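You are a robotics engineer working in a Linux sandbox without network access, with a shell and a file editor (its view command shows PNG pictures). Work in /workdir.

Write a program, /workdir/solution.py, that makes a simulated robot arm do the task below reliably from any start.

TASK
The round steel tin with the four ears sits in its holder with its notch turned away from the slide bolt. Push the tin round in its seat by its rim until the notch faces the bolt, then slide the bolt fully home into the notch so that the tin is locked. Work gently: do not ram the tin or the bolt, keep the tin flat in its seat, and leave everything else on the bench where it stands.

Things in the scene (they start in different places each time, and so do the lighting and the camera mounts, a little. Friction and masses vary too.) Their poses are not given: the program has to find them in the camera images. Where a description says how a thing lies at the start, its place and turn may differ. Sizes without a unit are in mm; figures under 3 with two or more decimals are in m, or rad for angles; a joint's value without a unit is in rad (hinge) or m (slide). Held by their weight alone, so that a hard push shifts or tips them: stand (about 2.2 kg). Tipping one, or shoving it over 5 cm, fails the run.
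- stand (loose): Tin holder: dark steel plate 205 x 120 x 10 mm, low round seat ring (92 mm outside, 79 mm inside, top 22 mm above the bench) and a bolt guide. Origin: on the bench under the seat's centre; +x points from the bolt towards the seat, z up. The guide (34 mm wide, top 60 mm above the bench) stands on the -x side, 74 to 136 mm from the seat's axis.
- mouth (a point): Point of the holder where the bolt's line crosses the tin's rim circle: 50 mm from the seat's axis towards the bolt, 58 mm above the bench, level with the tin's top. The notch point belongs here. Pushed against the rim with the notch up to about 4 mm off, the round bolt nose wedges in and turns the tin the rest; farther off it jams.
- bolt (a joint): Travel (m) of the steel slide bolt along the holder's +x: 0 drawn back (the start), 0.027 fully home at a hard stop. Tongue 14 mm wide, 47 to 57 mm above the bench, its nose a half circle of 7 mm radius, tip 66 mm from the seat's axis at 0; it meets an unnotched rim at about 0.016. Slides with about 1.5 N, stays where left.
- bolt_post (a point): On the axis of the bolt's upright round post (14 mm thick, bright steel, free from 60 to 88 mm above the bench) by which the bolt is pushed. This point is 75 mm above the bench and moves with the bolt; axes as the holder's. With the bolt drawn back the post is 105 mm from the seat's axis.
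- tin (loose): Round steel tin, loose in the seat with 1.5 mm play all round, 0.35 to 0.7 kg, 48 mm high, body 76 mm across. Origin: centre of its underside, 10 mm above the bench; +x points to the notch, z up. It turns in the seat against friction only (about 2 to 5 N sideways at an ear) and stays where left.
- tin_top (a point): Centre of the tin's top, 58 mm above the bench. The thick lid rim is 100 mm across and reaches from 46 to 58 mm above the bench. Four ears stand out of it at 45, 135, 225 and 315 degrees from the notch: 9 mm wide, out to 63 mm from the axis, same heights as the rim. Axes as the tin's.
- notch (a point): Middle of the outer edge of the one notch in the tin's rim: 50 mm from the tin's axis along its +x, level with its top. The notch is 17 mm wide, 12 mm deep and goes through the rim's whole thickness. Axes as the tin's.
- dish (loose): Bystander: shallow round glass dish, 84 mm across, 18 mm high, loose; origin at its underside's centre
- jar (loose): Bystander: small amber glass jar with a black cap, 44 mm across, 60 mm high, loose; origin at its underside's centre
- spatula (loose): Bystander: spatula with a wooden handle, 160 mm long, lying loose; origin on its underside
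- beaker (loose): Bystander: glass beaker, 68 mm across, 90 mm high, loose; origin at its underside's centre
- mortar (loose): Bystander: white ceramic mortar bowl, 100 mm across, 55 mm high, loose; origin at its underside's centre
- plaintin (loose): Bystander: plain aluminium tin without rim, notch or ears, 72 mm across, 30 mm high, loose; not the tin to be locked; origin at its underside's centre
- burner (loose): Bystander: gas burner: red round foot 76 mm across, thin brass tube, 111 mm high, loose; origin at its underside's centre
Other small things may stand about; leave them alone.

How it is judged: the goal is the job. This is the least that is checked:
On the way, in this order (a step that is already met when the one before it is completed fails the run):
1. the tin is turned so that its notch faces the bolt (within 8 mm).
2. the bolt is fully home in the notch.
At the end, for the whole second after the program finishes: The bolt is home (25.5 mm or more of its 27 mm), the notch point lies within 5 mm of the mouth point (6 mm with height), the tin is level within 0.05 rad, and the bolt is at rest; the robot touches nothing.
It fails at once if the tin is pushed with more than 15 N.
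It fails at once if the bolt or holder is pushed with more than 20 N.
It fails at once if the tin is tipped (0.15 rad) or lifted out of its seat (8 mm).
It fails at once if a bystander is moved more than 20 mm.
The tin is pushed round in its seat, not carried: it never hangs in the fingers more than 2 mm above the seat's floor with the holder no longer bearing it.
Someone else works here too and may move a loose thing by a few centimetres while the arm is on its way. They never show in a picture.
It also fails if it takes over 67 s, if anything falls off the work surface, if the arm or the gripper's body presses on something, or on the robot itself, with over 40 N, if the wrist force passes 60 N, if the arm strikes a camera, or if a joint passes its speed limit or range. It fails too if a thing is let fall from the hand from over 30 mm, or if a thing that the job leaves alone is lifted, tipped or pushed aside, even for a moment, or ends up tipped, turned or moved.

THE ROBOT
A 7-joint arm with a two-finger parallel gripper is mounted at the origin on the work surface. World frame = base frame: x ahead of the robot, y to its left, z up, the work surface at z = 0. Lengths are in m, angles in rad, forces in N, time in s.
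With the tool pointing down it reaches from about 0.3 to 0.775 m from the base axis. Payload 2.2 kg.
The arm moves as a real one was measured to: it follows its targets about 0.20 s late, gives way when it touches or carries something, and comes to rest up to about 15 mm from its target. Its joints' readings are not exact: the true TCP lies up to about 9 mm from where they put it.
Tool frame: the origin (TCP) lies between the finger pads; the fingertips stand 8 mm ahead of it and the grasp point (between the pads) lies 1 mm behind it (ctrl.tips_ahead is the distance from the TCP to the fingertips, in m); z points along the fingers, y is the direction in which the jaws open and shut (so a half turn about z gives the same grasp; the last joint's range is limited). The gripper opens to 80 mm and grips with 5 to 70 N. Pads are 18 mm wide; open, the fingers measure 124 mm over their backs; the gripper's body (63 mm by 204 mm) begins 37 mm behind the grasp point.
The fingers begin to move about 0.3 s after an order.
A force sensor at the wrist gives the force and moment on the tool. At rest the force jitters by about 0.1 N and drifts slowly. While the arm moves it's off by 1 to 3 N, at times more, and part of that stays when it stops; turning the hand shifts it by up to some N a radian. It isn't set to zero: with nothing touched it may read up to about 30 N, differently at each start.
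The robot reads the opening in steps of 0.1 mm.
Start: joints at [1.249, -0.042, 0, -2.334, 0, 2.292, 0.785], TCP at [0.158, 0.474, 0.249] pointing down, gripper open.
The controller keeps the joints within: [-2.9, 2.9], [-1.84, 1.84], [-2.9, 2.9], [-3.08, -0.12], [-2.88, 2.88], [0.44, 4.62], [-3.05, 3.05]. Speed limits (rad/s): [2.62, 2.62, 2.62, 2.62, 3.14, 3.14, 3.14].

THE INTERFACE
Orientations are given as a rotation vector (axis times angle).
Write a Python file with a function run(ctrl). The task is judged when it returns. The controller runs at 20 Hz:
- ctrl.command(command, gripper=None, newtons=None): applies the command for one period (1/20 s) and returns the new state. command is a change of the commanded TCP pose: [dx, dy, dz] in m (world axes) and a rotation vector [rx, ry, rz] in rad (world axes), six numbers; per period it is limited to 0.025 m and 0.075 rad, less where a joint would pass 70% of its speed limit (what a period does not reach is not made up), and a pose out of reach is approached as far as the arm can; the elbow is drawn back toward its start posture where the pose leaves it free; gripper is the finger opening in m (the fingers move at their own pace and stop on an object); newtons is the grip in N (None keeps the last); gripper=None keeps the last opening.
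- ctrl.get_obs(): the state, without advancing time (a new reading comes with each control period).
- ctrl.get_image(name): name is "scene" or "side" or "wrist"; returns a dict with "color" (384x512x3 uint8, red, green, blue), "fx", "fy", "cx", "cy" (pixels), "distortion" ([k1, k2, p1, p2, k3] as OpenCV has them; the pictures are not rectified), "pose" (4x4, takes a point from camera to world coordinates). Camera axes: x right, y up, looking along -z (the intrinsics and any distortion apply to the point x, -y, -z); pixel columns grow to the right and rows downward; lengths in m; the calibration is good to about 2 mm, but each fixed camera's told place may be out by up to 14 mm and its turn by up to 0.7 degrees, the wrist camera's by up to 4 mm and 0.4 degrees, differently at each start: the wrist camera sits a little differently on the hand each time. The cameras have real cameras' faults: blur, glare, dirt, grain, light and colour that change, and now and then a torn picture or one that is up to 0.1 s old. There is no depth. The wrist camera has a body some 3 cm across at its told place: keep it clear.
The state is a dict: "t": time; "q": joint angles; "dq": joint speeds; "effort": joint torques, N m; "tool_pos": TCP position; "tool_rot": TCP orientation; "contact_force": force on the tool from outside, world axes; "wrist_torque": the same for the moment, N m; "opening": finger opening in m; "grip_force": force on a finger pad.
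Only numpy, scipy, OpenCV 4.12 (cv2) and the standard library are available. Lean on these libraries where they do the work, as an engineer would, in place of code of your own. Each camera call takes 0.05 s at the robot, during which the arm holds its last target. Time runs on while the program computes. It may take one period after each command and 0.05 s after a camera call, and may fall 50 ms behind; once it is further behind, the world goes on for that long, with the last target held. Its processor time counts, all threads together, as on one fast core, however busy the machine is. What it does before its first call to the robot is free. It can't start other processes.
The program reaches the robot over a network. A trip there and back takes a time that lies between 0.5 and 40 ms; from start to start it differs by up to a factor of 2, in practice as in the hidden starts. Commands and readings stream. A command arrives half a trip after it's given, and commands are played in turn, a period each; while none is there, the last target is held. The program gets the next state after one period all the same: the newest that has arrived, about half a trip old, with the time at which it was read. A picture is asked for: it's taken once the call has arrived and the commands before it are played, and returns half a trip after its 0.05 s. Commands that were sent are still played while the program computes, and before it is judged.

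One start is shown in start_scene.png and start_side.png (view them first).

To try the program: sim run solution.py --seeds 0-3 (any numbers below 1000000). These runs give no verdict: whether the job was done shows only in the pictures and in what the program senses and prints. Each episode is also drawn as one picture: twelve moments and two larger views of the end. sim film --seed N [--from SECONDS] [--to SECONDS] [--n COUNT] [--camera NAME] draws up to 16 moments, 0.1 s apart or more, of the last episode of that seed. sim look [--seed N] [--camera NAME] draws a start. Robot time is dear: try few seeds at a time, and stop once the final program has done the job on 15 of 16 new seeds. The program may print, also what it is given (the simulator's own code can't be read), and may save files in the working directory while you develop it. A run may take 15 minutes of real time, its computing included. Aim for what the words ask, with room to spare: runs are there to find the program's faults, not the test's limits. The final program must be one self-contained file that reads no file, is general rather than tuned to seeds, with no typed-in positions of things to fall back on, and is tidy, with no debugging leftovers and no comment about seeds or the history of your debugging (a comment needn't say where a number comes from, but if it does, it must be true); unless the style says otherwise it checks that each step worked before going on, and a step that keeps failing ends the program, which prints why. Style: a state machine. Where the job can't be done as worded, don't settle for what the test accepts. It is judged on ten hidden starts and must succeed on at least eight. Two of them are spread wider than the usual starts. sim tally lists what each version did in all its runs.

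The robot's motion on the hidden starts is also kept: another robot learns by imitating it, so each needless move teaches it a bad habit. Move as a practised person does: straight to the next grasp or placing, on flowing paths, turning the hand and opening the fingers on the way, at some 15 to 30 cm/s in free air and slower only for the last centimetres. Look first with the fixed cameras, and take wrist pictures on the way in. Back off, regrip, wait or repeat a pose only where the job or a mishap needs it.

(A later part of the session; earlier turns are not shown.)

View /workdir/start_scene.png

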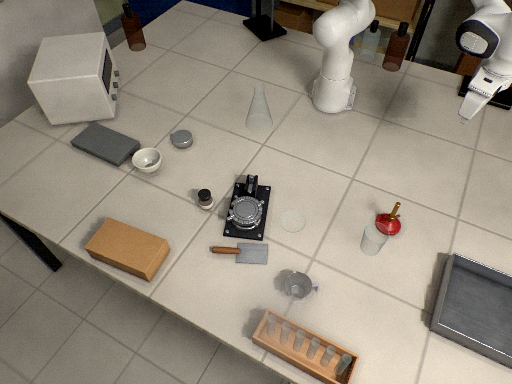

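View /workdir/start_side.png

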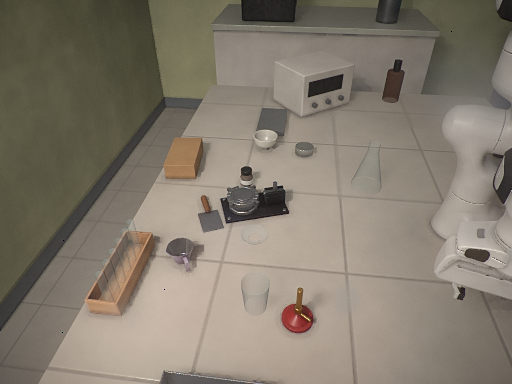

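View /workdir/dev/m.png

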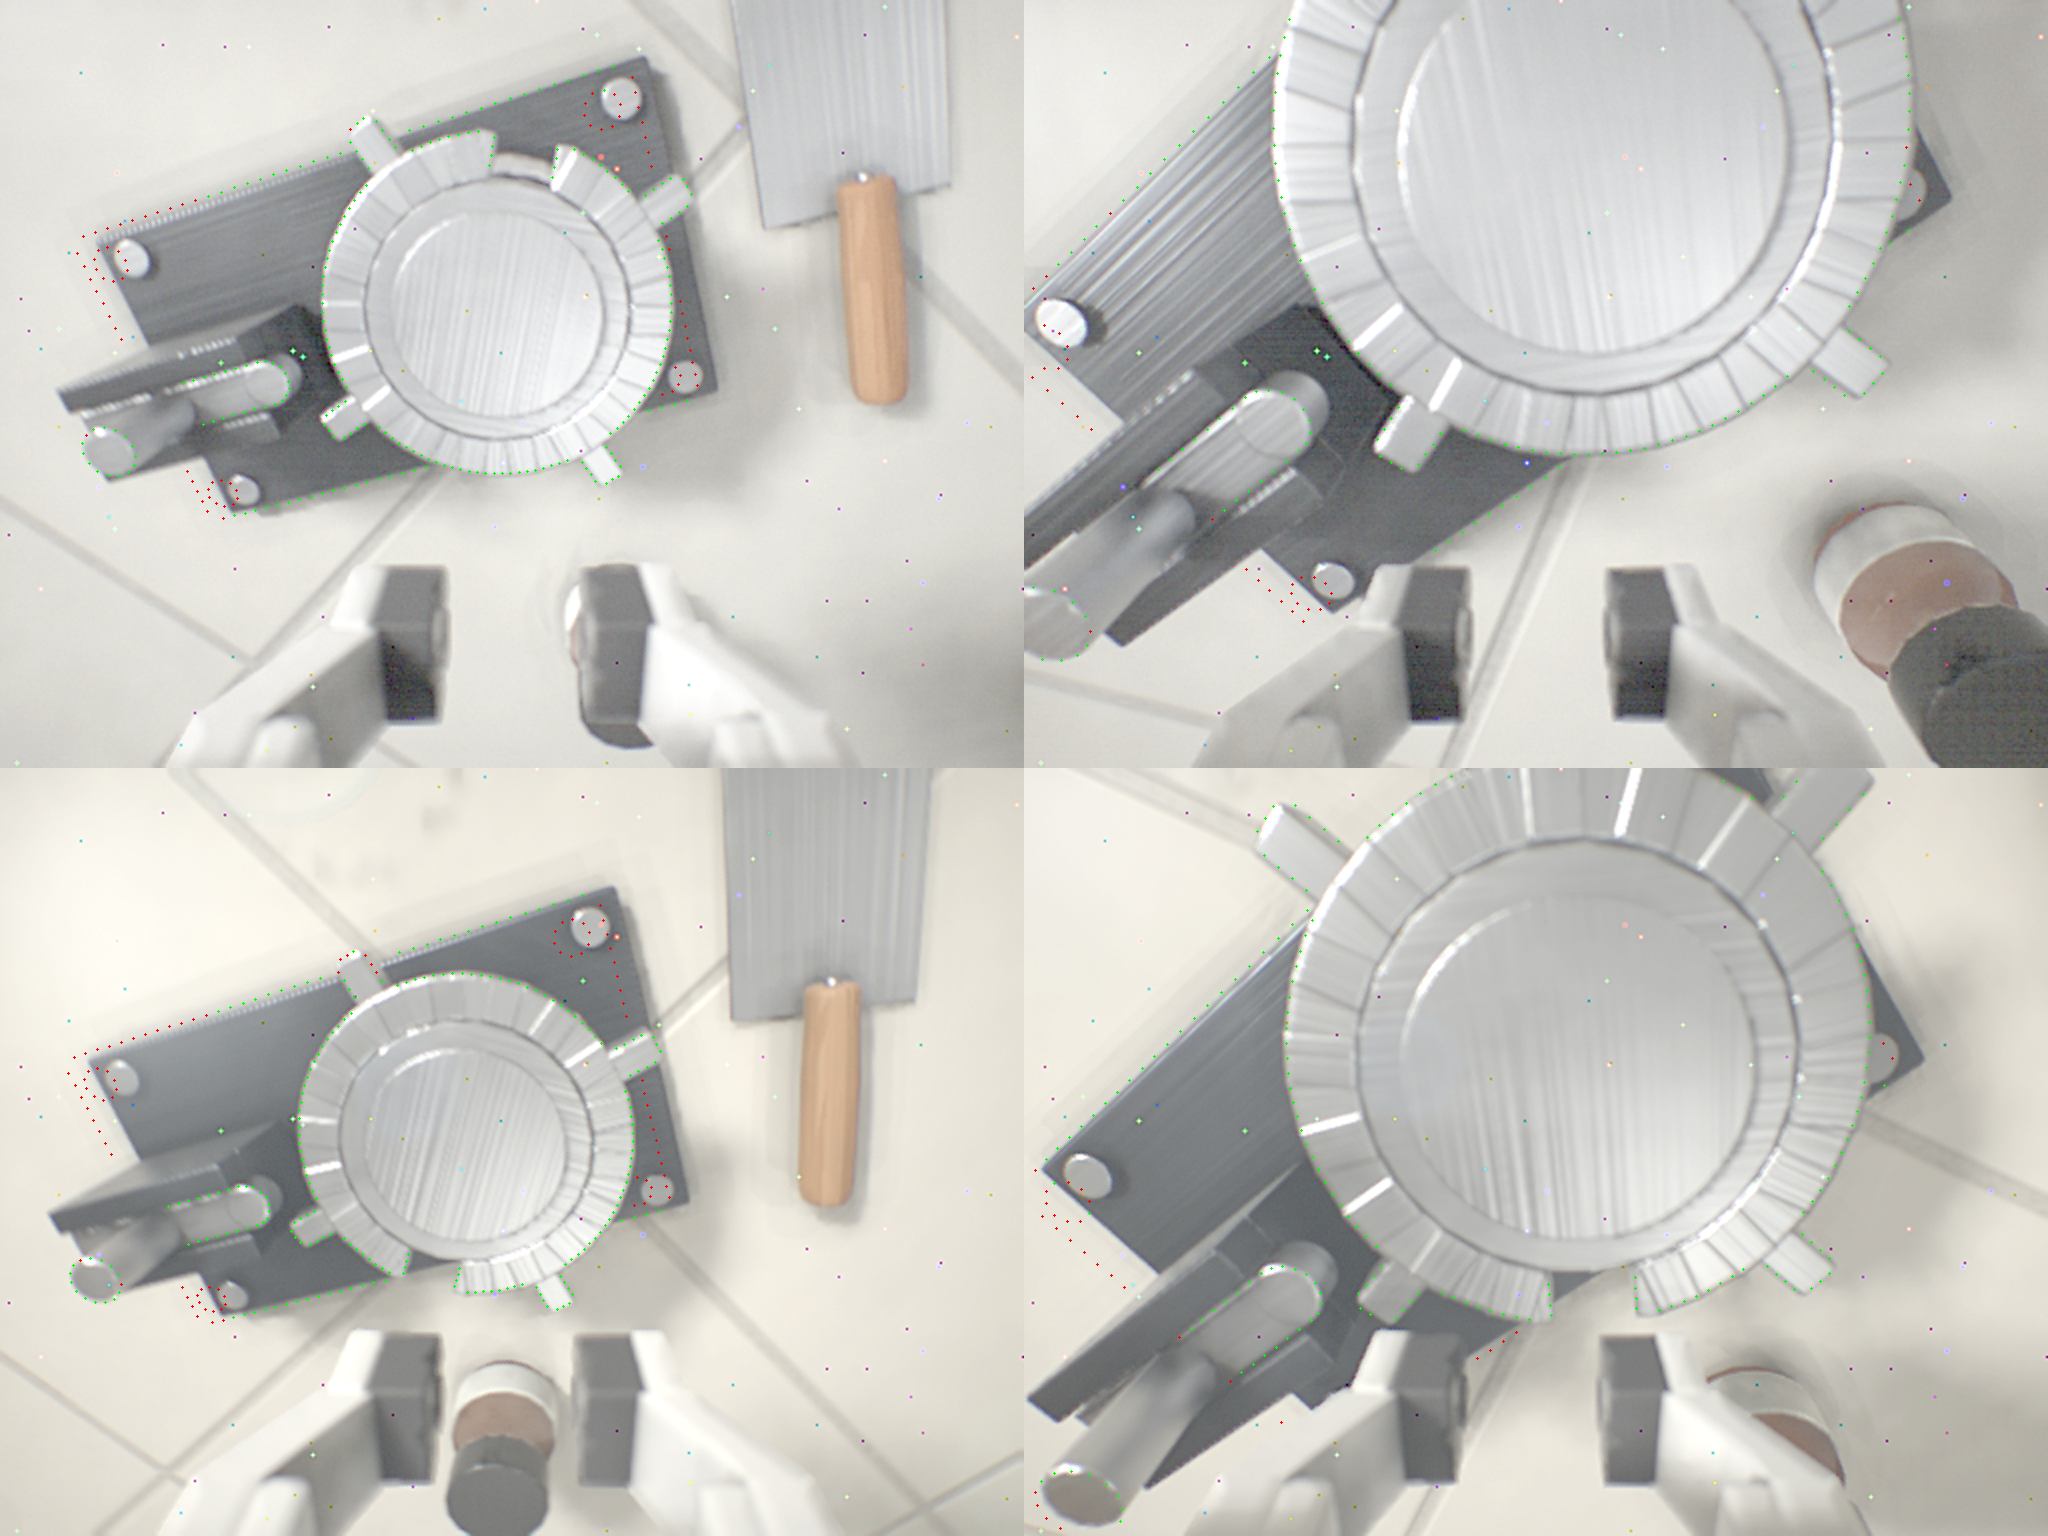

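```bash
cd /workdir; sed -i 's/(-0.145, 0.060), 0.060/(-0.140, 0.065), 0.060/; s/(-0.133, 0.048), 0.048/(-0.128, 0.053), 0.048/' dev/vis.py
cat > dev/t6.py <<'E'
import sys;sys.path.insert(0,'dev')
from vis import *
import vis,pickle,glob,time
from scipy.optimize import least_squares
np.set_printoptions(precision=2,suppress=True,linewidth=200)
U=np.array([1e3]*3+[57.3]*3+[1e3]*2+[57.3,1e3])
F=[];SH=[]
for k,(f,g) in enumerate(zip(sorted(glob.glob('data/s_*')),sorted(glob.glob('data/p_*')))):
    d=pickle.load(open(f,'rb'));p=pickle.load(open(g,'rb'))
    o=d['obs'];T=np.eye(4);T[:3,:3]=Rotation.from_rotvec(o['tool_rot']).as_matrix();T[:3,3]=o['tool_pos']
    M=np.linalg.inv(T)@d['wrist'][0]['pose']
    def cal(s,op):
        v=View(dict(s,pose=M));sh=np.zeros(3)
        for r in(20,5): sh,C,m=fit_edges(v,pad_edges(op),lambda x,p,_:p-x,sh,np.zeros(3),np.eye(3)*.004**2,r)
        print('pad',op,sh*1e3,np.median(fit_edges.res.reshape(8,8),1))
        return sh
    sh=cal(d['wrist'][0],o['opening']);cal(p['shots'][3],.02403);SH.append(sh)
    x=np.zeros(10);x[:2],x[3]=p['coarse'];x[8]=np.radians([-118,155,57][k])
    C0=np.diag((np.array([10,10,10,5,.5,.5,1,1,5,.3])/U)**2)
    for i,s in enumerate(p['shots']):
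        if i<5: continue
        v=View(s);T=v.pose@np.linalg.inv(M);v.pose[:3,3]+=T[:3,:3]@sh
        v.hidden=v.cover(v.hidden,[q@T[:3,:3].T+T[:3,3] for q in finger_solids(s['obs']['opening'])])
        x[:2]=find_rim(v,x,.06);x[4:8]=0;x[9]=0;pr=x.copy()
        for r in(12,5):
            E=visible_edges(v,x);x,C,m=fit_edges(v,E,to_world,x,pr,C0,r)
        if i%2: print(i,x*U,'%.2f'%m.mean())
        px,n=v.normals(to_world(x,E[:,:3],E[:,7]),to_world(x,E[:,3:6],E[:,7]));ok=m>.5
        F.append((k,v,T,E[ok],(px+n*fit_edges.res[:,None])[ok],n[ok],x.copy()))
def groups(E):
    r=np.hypot(E[:,0],E[:,1]);tin=E[:,7]==TIN
    return dict(plate=E[:,6]==-1,screw=E[:,2]==SCREW_TOP,rim=tin&(abs(r-RIM_R)<1e-6),ear=tin&(r>RIM_R+1e-3),notch=tin&(r<RIM_R-1e-5),tongue=E[:,2]==TONGUE_TOP,post=E[:,2]==POST_TOP)
G=[groups(f[3]) for f in F]
def res(z):
    out=[]
    for (k,v,T,E,px,n,x0),g in zip(F,G):
        a=z[14+15*k:29+15*k];P=E[:,:3].copy();t=E[:,3:6]-P;t/=np.linalg.norm(t,axis=1)[:,None];o=np.c_[t[:,1],-t[:,0],0*t[:,0]]
        for j,nm in enumerate(g): P[g[nm]]+=o[g[nm]]*z[j]*1e-3
        s=g['screw'];P[s,0]+=np.where(P[s,0]<0,z[7],z[8])*1e-3;P[s,1]+=np.sign(P[s,1])*z[9]*1e-3;P[s,2]+=z[10]*1e-3;P[g['plate'],0]+=z[11]*1e-3
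        D=M.copy();D[:3,3]+=a[9:12]*1e-3;D[:3,:3]=Rotation.from_rotvec(a[12:15]/57.3).as_matrix()@D[:3,:3];v.pose=T@D
        out.append(((v.project(to_world(np.r_[a[:9],0]/U,P,E[:,7]))-px)*n).sum(1))
    for k in range(3): a=z[14+15*k:29+15*k];out.append([(a[11]-SH[k][2]*1e3)*10])
    return np.concatenate(out+[z[12:14]])
z=np.concatenate([np.zeros(14)]+[np.r_[([f[6] for f in F if f[0]==k][8]*U)[:9],SH[k]*1e3,0,0,0] for k in range(3)])
r=least_squares(res,z,loss='soft_l1');z=r.x;print('rms',r.fun.std(),list(G[0]),z[:14])
for k in range(3):
    a=z[14+15*k:29+15*k];lever=-M[:3,3]
    print(a[:9],'mount',a[9:12],a[12:],'equiv at tcp',a[9:12]+np.cross(a[12:]/57.3,lever)*1e3,'pads',SH[k]*1e3)
E
python dev/t6.py
```

```text
pad 0.08046 [ 3.49 -1.54  0.58] [-0.3   0.97 -0.84 -1.93  0.9  -0.3   0.15 -1.13]
pad 0.02403 [ 5.43 -1.59 -1.51] [-0.02  0.99  0.29 -0.43  1.01  0.48  0.61  0.44]
5 [ 572.21  -37.15    4.93  -34.01   -0.45   -1.     -0.4     0.58 -116.95   -0.25] 0.78
7 [ 572.56  -38.34    5.07  -33.64   -0.5    -0.77   -1.51    0.35 -116.76   -0.21] 0.78
9 [ 572.76  -38.03    4.2   -33.77   -0.68   -0.92   -2.02    0.15 -116.57   -0.03] 0.76
11 [ 570.25  -36.45    4.    -33.65   -0.85   -1.21   -1.08    0.66 -116.63   -0.28] 0.76
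13 [ 569.66  -36.7     3.16  -33.37   -0.69   -0.8    -1.92    0.77 -117.06    0.09] 0.75
15 [ 569.78  -36.51    2.93  -33.46   -0.79   -0.68   -2.05    0.51 -117.1     0.08] 0.76
17 [ 570.13  -35.48    3.11  -33.1    -0.5    -0.7    -2.45   -0.08 -117.28    0.17] 0.74
19 [ 568.21  -35.25    3.54  -34.22   -0.03   -0.42   -0.49    0.89 -116.31   -0.14] 0.70
21 [ 568.52  -34.38    3.85  -33.59    0.07   -0.61   -0.08    0.3  -117.05   -0.04] 0.71
23 [ 569.46  -34.17    4.24  -32.99   -0.55   -1.32   -0.62   -0.07 -117.29   -0.18] 0.71
25 [ 569.82  -34.84    4.54  -33.2    -0.54   -1.39   -1.09    0.29 -117.09   -0.19] 0.71
27 [ 569.72  -35.05    5.03  -33.4    -0.58   -1.58   -0.73    0.66 -116.96   -0.35] 0.74
pad 0.08046 [ 3.36  2.73 -0.49] [-0.22  0.76 -0.62 -0.89  0.44 -0.04  0.08 -0.93]
pad 0.02403 [ 5.    3.01 -2.27] [0.66 1.05 0.8  0.51 0.49 0.98 1.24 0.43]
5 [666.36  21.59   8.88  29.44   0.13  -0.66  -0.74  -0.67 155.21  -0.03] 0.77
7 [667.    19.2    6.08  29.96   0.01  -0.54  -0.9    0.37 155.36  -0.11] 0.81
9 [666.23  20.2    5.82  29.86  -0.29  -0.56  -0.84  -0.13 155.42  -0.06] 0.80
11 [663.82  21.2    5.08  30.18  -0.26  -0.56  -0.48  -0.62 155.23   0.  ] 0.73
13 [663.66  19.62   3.64  30.62   0.23  -0.33  -0.49   0.38 155.27  -0.12] 0.70
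15 [663.74  19.87   3.24  30.47   0.06  -0.36  -0.87   0.34 155.44  -0.02] 0.69
17 [662.56  20.52   4.22  30.05  -0.21  -0.51  -0.67   0.32 155.54  -0.06] 0.70
19 [662.79  20.34   3.87  30.04  -0.15  -0.41  -0.68   0.49 155.5   -0.07] 0.67
21 [662.68  21.1    3.92  30.27  -0.23  -0.35  -0.43   0.12 155.41  -0.09] 0.73
23 [663.14  21.12   4.07  30.61  -0.31  -0.34  -0.11   0.06 154.99   0.02] 0.67
25 [663.2   21.09   4.29  30.74  -0.18  -0.85   0.02   0.07 154.83  -0.  ] 0.71
27 [663.07  20.86   4.4   30.47  -0.18  -1.33   0.14   0.04 155.21  -0.05] 0.74
pad 0.08046 [ 4.37 -0.46 -1.25] [-1.97  0.14 -0.29  0.05 -1.42 -0.66  0.25 -1.01]
pad 0.02403 [ 6.54 -0.37 -3.42] [-0.17  0.52  0.04  0.26 -0.4   0.29  0.5   0.04]
5 [615.78  24.95   5.88 -29.08  -0.88  -1.02  -0.44   0.34  57.53  -0.24] 0.75
7 [616.23  23.98   4.94 -28.88  -0.7   -0.72  -1.8    0.47  57.94  -0.15] 0.78
9 [616.7   24.5    4.74 -28.89  -0.92  -0.93  -2.01   0.41  57.86  -0.14] 0.75
11 [615.61  26.89   4.15 -28.73  -1.1   -1.53  -1.39   0.42  57.8   -0.27] 0.76
13 [613.69  27.43   4.15 -28.91  -0.15  -1.18  -0.9    0.75  57.9   -0.27] 0.74
15 [613.9   27.75   4.04 -29.01  -0.29  -1.05  -1.12   0.57  58.01  -0.19] 0.75
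17 [612.71  28.38   4.18 -29.21   0.13  -0.96  -0.53   0.75  58.17  -0.14] 0.76
19 [613.24  28.24   4.09 -29.41   0.15  -0.75  -0.83   0.66  58.2   -0.15] 0.75
21 [613.62  27.81   4.56 -29.36   0.04  -0.95  -1.23   0.87  58.1   -0.16] 0.71
23 [614.02  28.33   5.05 -28.27  -0.55  -1.6   -1.14   0.18  57.26  -0.16] 0.70
25 [614.21  28.24   5.33 -28.31  -0.82  -1.19  -0.99   0.25  57.27  -0.2 ] 0.70
27 [614.53  27.46   5.35 -28.61  -0.81  -1.55  -1.28   0.69  57.77  -0.26] 0.75
rms 1.1949748784692569 ['plate', 'screw', 'rim', 'ear', 'notch', 'tongue', 'post'] [-0.32 -0.14  0.27 -0.01  0.02 -0.18  0.16  3.02  2.36  1.03  0.28  2.24  0.   -0.  ]
[ 569.55  -37.41    3.44  -34.73    0.12   -0.14   -0.81    0.83 -116.78] mount [3.03 0.68 0.6 ] [ 0.29 -0.26  0.99] equiv at tcp [ 2.68 -0.94  0.27] pads [ 3.49 -1.54  0.58]
[663.07  19.17   3.44  29.32  -0.38  -0.06   0.51   0.02 155.36] mount [ 0.78  3.75 -0.5 ] [0.3  0.41 0.93] equiv at tcp [ 1.41  2.18 -0.01] pads [ 3.36  2.73 -0.49]
[613.06  27.05   4.27 -29.46  -0.02  -0.21  -0.3    0.62  57.73] mount [ 4.48  2.19 -1.17] [ 0.9  -0.51  0.64] equiv at tcp [ 3.76  0.1  -1.81] pads [ 4.37 -0.46 -1.25]
```

```bash
cd /workdir; sed -i 's/(-0.140, 0.065), 0.060/(-0.1375, 0.0675), 0.060/; s/(-0.128, 0.053), 0.048/(-0.125, 0.055), 0.049/; s/0.0087, -0.001$/0.0087, -0.0023/; s|h, y = PAD_HALF, opening / 2|h, y = PAD_HALF, opening / 2 + 0.00045|' dev/vis.py; python dev/t6.py | grep -v '^[0-9]*[159] '
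cat > dev/t7.py <<'E'
import sys;sys.path.insert(0,'dev')
from vis import *
from kin import *
import pickle,glob
from scipy.optimize import least_squares
np.set_printoptions(precision=3,suppress=True,linewidth=200)
def down(yaw): return Rotation.from_euler('z',yaw)*Rotation.from_euler('x',np.pi)
# quasi-static arm: D dq = K (qd-q) - friction, simulated about the logged posture
dt=.0125;RUNS=[]
for f in sorted(glob.glob('data/p_*')):
    L=pickle.load(open(f,'rb'))['log'];t=np.array([o['t'] for _,o in L]);Q=np.array([o['q'] for _,o in L]);Js=[];QD=[]
    for i,(x,o) in enumerate(L):
        q=Q[min(i+3,len(L)-1)].copy()
        for _ in range(4):
            T,J=fk(q,.2112);q+=np.linalg.pinv(J)@np.r_[x[:3]-T[:3,3],(down(x[3])*Rotation.from_matrix(T[:3,:3]).inv()).as_rotvec()]
        QD.append(q);Js.append(fk(o['q'],.2112)[1])
    RUNS.append((t,Q,np.array(QD),np.array(Js)))
def sim(Z):
    P=np.exp(Z);B=len(P);out=[]
    Kq,Dq,F=P[:,:7],P[:,7:14],P[:,14:21];Kx=np.repeat(P[:,21:23],3,1);Dx=np.repeat(P[:,23:25],3,1);I=np.eye(7)
    for t,Q,QD,Js in RUNS:
        q=np.tile(Q[0],(B,1));v=np.zeros((B,7));ts=np.arange(t[0],t[-1]+dt,dt);H=[]
        tk=np.c_[t-.05,t-1e-4].ravel();tk=np.maximum.accumulate(tk);qk=np.stack([np.vstack([QD[:1],QD[:-1]]),QD],1).reshape(-1,7)
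        qd=np.stack([np.interp(ts[:,None]-P[:,25]+.05,tk,qk[:,j]) for j in range(7)],-1)
        for n,tt in enumerate(ts):
            H.append(q.copy());J=Js[min(np.searchsorted(t,tt),len(t)-1)]
            K=(J.T*Kx[:,None])@J+Kq[:,None]*I;D=(J.T*Dx[:,None])@J+Dq[:,None]*I
            M=P[:,26,None,None]*(J[:3].T@J[:3])+np.diag([.5,.5,.4,.3,.08,.08,.08])*P[:,27,None,None]
            A=M/dt+D;b=np.einsum('bij,bj->bi',K,qd[n]-q)+np.einsum('bij,bj->bi',M/dt,v)
            for _ in range(4):
                for j in range(7):
                    r=b[:,j]-(A[:,j]*v).sum(1)+A[:,j,j]*v[:,j];v[:,j]=np.sign(r)*np.maximum(abs(r)-F[:,j],0)/A[:,j,j]
            q+=v*dt
        H=np.array(H);u=(t-t[0])/dt;i=np.minimum(u.astype(int),len(H)-2);w=(u-i)[:,None,None];H=H[i]*(1-w)+H[i+1]*w
        out.append(np.einsum('tij,tbj->bti',Js,H-Q[:,None])*np.repeat([1e3,150],3))
    return np.concatenate(out,1)
z0=np.log([40,30,50,25,35,25,10, 4,6,5,5,3,2,1, .5,.8,.5,.8,.4,.3,.2, 400,15,37,2,.07,2,1])
def R(Z): return np.c_[sim(Z).reshape(len(Z),-1),(Z-z0)*3]
def jac(z): r=R(np.vstack([z,z+.02*np.eye(len(z))]));return (r[1:]-r[0]).T/.02
print(sim(z0[None])[0].std(0))
r=least_squares(lambda z:R(z[None])[0],z0,jac,max_nfev=15);print(np.exp(r.x),sim(r.x[None])[0].std(0));np.save('dev/arm.npy',np.exp(r.x))
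E
time python dev/t7.py
```

```text
pad 0.08046 [ 4.25 -1.52 -1.61] [ 0.02  1.11 -0.62 -1.42  1.43 -0.26  0.41 -0.81]
pad 0.02403 [ 6.13 -1.59 -3.57] [ 0.37  1.98  1.32 -0.17  1.47  1.4   1.55  0.88]
7 [ 571.89  -37.91    6.1   -33.59   -0.24   -0.42   -0.21    0.3  -116.76   -0.04] 0.80
13 [ 567.79  -34.89    5.46  -33.55   -0.55   -0.75    0.26    0.93 -116.88   -0.12] 0.78
17 [ 567.48  -34.04    5.24  -33.63   -0.53   -0.78    0.06    0.74 -116.76   -0.13] 0.77
23 [ 569.43  -34.09    6.36  -33.5    -0.25   -0.93   -0.02    0.51 -116.94   -0.06] 0.75
27 [ 569.75  -34.54    6.76  -33.51   -0.22   -1.07    0.18    0.66 -117.15    0.02] 0.77
pad 0.08046 [ 4.12  2.77 -2.62] [ 0.21  0.94 -0.44 -0.54  0.8   0.16  0.34 -0.5 ]
pad 0.02403 [ 5.58  3.15 -4.2 ] [1.08 1.81 1.58 0.77 0.73 2.25 2.59 0.79]
7 [666.49  18.99   7.21  30.14  -0.3   -0.27   0.05   0.27 155.2    0.01] 0.81
13 [661.95  19.76   5.49  30.42  -0.26   0.01   0.61   0.12 155.37  -0.02] 0.72
17 [660.91  20.46   6.11  30.01  -0.49  -0.19   0.51   0.19 155.49   0.05] 0.72
23 [662.92  21.89   6.17  30.55  -0.51  -0.33   0.09   0.03 155.01   0.05] 0.68
27 [663.24  21.82   6.48  30.52  -0.62  -0.91   0.13  -0.16 155.08   0.05] 0.77
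pad 0.08046 [ 5.24 -0.45 -3.43] [-1.45  0.38 -0.26  0.23 -1.22 -0.62  0.44 -0.5 ]
pad 0.02403 [ 7.41 -0.38 -5.7 ] [ 0.37  1.49  1.07  0.69 -0.02  1.04  1.32  0.52]
7 [615.56  24.32   5.87 -28.86  -0.54  -0.29  -0.49   0.39  57.92  -0.  ] 0.80
13 [612.85  28.86   5.55 -28.69  -0.33  -1.21   0.1    0.67  57.73  -0.1 ] 0.79
17 [612.29  29.73   6.09 -29.08   0.2   -0.62   0.11   0.56  57.99   0.06] 0.78
23 [613.7   29.1    6.97 -28.54  -0.51  -1.33  -0.03   0.5   57.5    0.01] 0.73
27 [614.29  28.41   7.01 -28.62  -0.65  -1.08   0.12   0.63  57.63   0.1 ] 0.77
rms 1.1456702711946816 ['plate', 'screw', 'rim', 'ear', 'notch', 'tongue', 'post'] [-0.36 -0.06  0.24 -0.02  0.03 -0.13 -0.09  0.99  0.75  0.    0.62  0.52 -0.    0.  ]
[ 568.89  -37.      5.66  -34.71    0.11   -0.2    -0.03    0.82 -116.84] mount [ 2.97  0.76 -1.59] [ 0.31 -0.25  1.  ] equiv at tcp [ 2.64 -0.9  -1.9 ] pads [ 4.25 -1.52 -1.61]
[663.07  19.33   5.62  29.51  -0.6   -0.17   0.34  -0.17 155.24] mount [ 0.65  3.5  -2.61] [0.26 0.41 0.82] equiv at tcp [ 1.28  2.14 -2.12] pads [ 4.12  2.77 -2.62]
[612.77  27.25   6.34 -29.47   0.09  -0.14   0.11   0.63  57.68] mount [ 4.35  2.25 -3.34] [ 0.92 -0.44  0.66] equiv at tcp [ 3.72  0.11 -3.9 ] pads [ 5.24 -0.45 -3.43]
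[5.012 4.365 1.818 1.134 1.01  5.626]
[ 73.946   6.49  110.093  21.747  35.851  55.597  11.627  13.529   1.248  19.414   6.487   7.02    6.536   1.842   0.643   0.37    0.296   0.947   0.694   1.098   0.256 272.101   5.76   20.137
   0.74    0.112   3.842   0.916] [0.712 0.967 1.019 0.491 0.326 0.403]

real	0m26.960s
user	0m31.297s
sys	0m0.172s
```

```bash
cd /workdir; sed -i 's/(-0.1375, 0.0675), 0.060/(-0.137, 0.068), 0.060/; s/(-0.125, 0.055), 0.049, 0.006, 0.013/(-0.124, 0.056), 0.049, 0.006, 0.0135/; s/0.0087, -0.0023$/0.0087, -0.0015/; s|opening / 2 + 0.00045|opening / 2 - 0.0004|' dev/vis.py; python dev/t6.py | grep -v '^[0-9]* '
cat > dev/fake.py <<'E'
import numpy as np
from kin import fk
from scipy.spatial.transform import Rotation
Q0=np.array([1.249,-0.042,0,-2.334,0,2.292,0.785])
class Fake:
    tips_ahead=.008
    def __init__(s,scale=1,delay=0,q=Q0):
        s.P=np.load('/workdir/dev/arm.npy');s.P[14:21]*=scale;s.P[25]+=delay;s.q=q.copy();s.qd=q.copy();s.v=np.zeros(7);s.t=0;s.T=fk(q,.2112)[0];s.hist=[(0,q.copy())];s.ext=np.zeros(3)
    def adv(s,T):
        P=s.P;n=round(T/.0125);dt=T/n;s.hist.append((s.t+T,s.qd.copy()));H=s.hist[-8:]
        for _ in range(n):
            qd=np.array([np.interp(s.t-P[25]+.05,[h[0] for h in H],[h[1][j] for h in H]) for j in range(7)]);J=fk(s.q,.2112)[1]
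            K=(J.T*np.repeat(P[21:23],3))@J+np.diag(P[:7]);D=(J.T*np.repeat(P[23:25],3))@J+np.diag(P[7:14]);M=P[26]*J[:3].T@J[:3]+np.diag([.5,.5,.4,.3,.08,.08,.08])*P[27]
            A=M/dt+D;b=K@(qd-s.q)+M@s.v/dt+J[:3].T@s.ext
            for _ in range(4):
                for j in range(7):
                    r=b[j]-A[j]@s.v+A[j,j]*s.v[j];s.v[j]=np.sign(r)*max(abs(r)-P[14+j],0)/A[j,j]
            s.q=s.q+s.v*dt;s.t+=dt
    def get_obs(s):
        T=fk(s.q,.2112)[0];return dict(t=s.t,q=s.q.copy(),dq=s.v.copy(),tool_pos=T[:3,3],tool_rot=Rotation.from_matrix(T[:3,:3]).as_rotvec(),contact_force=np.zeros(3),opening=.02)
    def command(s,c,gripper=None,newtons=None):
        s.T[:3,3]+=c[:3];s.T[:3,:3]=Rotation.from_rotvec(c[3:]).as_matrix()@s.T[:3,:3]
        J=fk(s.qd,.2112)[1];s.qd+=(np.eye(7)-np.linalg.pinv(J)@J)@np.array([0,0,-s.qd[2],0,0,0,0])*.04
        for _ in range(3):
            T,J=fk(s.qd,.2112);s.qd+=np.linalg.pinv(J)@np.r_[s.T[:3,3]-T[:3,3],Rotation.from_matrix(s.T[:3,:3]@T[:3,:3].T).as_rotvec()]
        s.adv(.05);return s.get_obs()
E
cat > dev/t8.py <<'E'
import sys;sys.path.insert(0,'dev')
from fake import *
np.set_printoptions(precision=1,suppress=True,linewidth=200)
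def down(yaw): return Rotation.from_euler('xz',[np.pi,yaw])
def lim(v,m): return v*min(1,m/(np.linalg.norm(v)+1e-12))
P=np.load('dev/arm.npy')
def trial(KP,KI,LEAD,FF,c,a0,da,rate,**kw):
    arc=lambda a,z:np.r_[c-.063*np.array([np.cos(a),np.sin(a)]),z,a]
    S=lambda u:(lambda u:u*u*(3-2*u))(np.clip(u,0,1))
    Ta=abs(da)/rate*1.5
    def ref(t): return arc(a0+da*S((t-2.6)/Ta),.058+.1*(1-S(t/2.6)))+np.array([-.05,.1,0,.3])*(1-S(t/1.6))
    q=Q0.copy();q[0]=0;x=ref(0);q[6]-=x[3]
    for _ in range(30):
        T,J=fk(q,.2112);q+=.5*np.linalg.pinv(J)@np.r_[x[:3]-T[:3,3],(down(x[3])*Rotation.from_matrix(T[:3,:3]).inv()).as_rotvec()]
    f=Fake(q=q,**kw);o=f.get_obs();tp=x[:3];tr=down(x[3]);trim=np.zeros(6);last=0;E=[];i=0;h=np.zeros(7)
    while o['t']<2.6+Ta+.4:
        t=o['t'];x=ref(t);v=(ref(t+.05)-x)/.05;dt=t-last;last=t
        e=np.r_[x[:3]-o['tool_pos'],(down(x[3])*Rotation.from_rotvec(o['tool_rot']).inv()).as_rotvec()]
        J=fk(o['q'],.2112)[1];dq=np.linalg.pinv(J)@np.r_[v[:3],0,0,v[3]];h+=(np.sign(dq)-h)*np.minimum(abs(dq)*dt/.003,.5)
        ff=FF*J@np.linalg.solve((J.T*np.repeat(P[21:23],3))@J+np.diag(P[:7]),P[14:21]*h)
        trim+=KI*e*dt;u=KP*e+trim+ff;y=x+LEAD*v
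        d=lim(y[:3]+u[:3]-tp,.024);r=lim((Rotation.from_rotvec(u[3:])*down(y[3])*tr.inv()).as_rotvec(),.072);tp=tp+d;tr=Rotation.from_rotvec(r)*tr
        tan=np.array([np.sin(x[3]),-np.cos(x[3]),0]);f.ext=-np.sign(da)*tan*3.5*np.clip((abs(x[3]-a0)-.08)/.05,0,1)
        o=f.command(np.r_[d,r]);i+=1
        if i%5==0: f.adv(.065);o=f.get_obs()
        if t>2.0:E.append([e[0]*np.cos(x[3])+e[1]*np.sin(x[3]),e[:3]@tan,e[2],e[5]*.0573])
    E=np.abs(E)*1e3;return np.r_[E.max(0),E[-8:,1].max()]
cases=[(np.array([.55,0]),2.8,-2.,{}),(np.array([.68,.1]),.8,1.5,dict(scale=1.2,delay=.015)),(np.array([.62,-.1]),-1.9,1.1,dict(scale=.85))]
for g in [(.7,4.5,.17,0),(1.2,5,.17,0),(1.5,7,.17,0),(.5,3,.19,1),(.7,4,.19,.8),(1,4,.19,.8),(1,4,.22,.8),(1.3,5,.2,.8)]:
    print(g,*[trial(*g,c,a,d,.7,**k) for c,a,d,k in cases])
E
python dev/t8.py
```

```text
pad 0.08046 [ 2.79 -1.54  0.94] [-0.53  0.92 -0.97 -2.69  0.31 -0.34  0.09 -1.35]
pad 0.02403 [ 4.4  -1.59 -0.89] [-0.61  0.22 -0.35 -0.97  0.66  0.02 -0.12 -0.02]
pad 0.08046 [ 2.66  2.7  -0.21] [-0.66  0.6  -0.84 -1.24  0.1  -0.16 -0.11 -1.39]
pad 0.02403 [ 4.03  2.95 -1.7 ] [ 0.2   0.36  0.06  0.08  0.05  0.21  0.42 -0.11]
pad 0.08046 [ 3.5  -0.48 -0.92] [-0.95 -0.11 -0.21 -0.   -1.49 -0.58  0.15 -1.8 ]
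pad 0.02403 [ 5.59 -0.38 -2.89] [-0.68 -0.28 -0.59 -0.18 -0.85 -0.45 -0.16 -0.51]
rms 1.1451723157084148 ['plate', 'screw', 'rim', 'ear', 'notch', 'tongue', 'post'] [-0.35 -0.06  0.23 -0.03  0.03 -0.13 -0.1   0.17 -0.19 -0.02  0.27  0.07  0.    0.  ]
[ 568.82  -36.98    3.12  -34.7     0.1    -0.18   -0.02    0.82 -116.84] mount [3.   0.69 0.95] [ 0.29 -0.27  0.98] equiv at tcp [ 2.64 -0.92  0.61] pads [ 2.79 -1.54  0.94]
[662.99  19.35   3.18  29.48  -0.63  -0.17   0.37  -0.2  155.28] mount [ 0.72  3.54 -0.21] [0.27 0.4  0.85] equiv at tcp [1.33 2.13 0.25] pads [ 2.66  2.7  -0.21]
[612.73  27.24   3.86 -29.47   0.08  -0.11   0.12   0.63  57.67] mount [ 4.37  2.2  -0.85] [ 0.9  -0.46  0.66] equiv at tcp [ 3.71  0.09 -1.43] pads [ 3.5  -0.48 -0.92]
(0.7, 4.5, 0.17, 0) [ 36.9  40.6 105.5   2.   29. ] [ 8.1  7.  11.   1.8  3. ] [5.3 8.2 7.1 1.8 3.2]
(1.2, 5, 0.17, 0) [ 58.   45.8 116.7   5.7  45.8] [ 82.4  54.1 101.6   6.4  34.5] [ 43.5  50.9 123.4   2.1  44.5]
(1.5, 7, 0.17, 0) [ 63.   65.9 125.9  13.   48. ] [ 66.1  83.5 107.5  12.3  49.9] [ 56.5  53.4 112.8   3.8  53.4]
(0.5, 3, 0.19, 1) [5.4 7.4 4.9 1.7 3.1] [4.2 9.8 3.5 1.6 1.3] [4.9 4.  7.7 1.5 1.9]
(0.7, 4, 0.19, 0.8) [12.5 15.4 21.1  1.7 11.3] [10.2  9.2 14.8  1.2  5.7] [16.1 10.6 29.7  1.4  8.9]
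(1, 4, 0.19, 0.8) [51.3 46.3 84.4  2.5 33. ] [ 21.3  31.7 116.2   1.9  24.3] [ 32.7  40.7 103.    1.8  28.4]
(1, 4, 0.22, 0.8) [49.7 45.1 88.9  2.3 33.4] [ 20.4  34.6 116.3   1.8  16.7] [ 33.6  41.3 100.4   1.5  29.3]
(1.3, 5, 0.2, 0.8) [ 50.9  54.5 106.2   5.8  45.5] [ 68.2  54.5 111.1   6.7  30.8] [ 39.1  42.2 109.    2.7  37.8]
```

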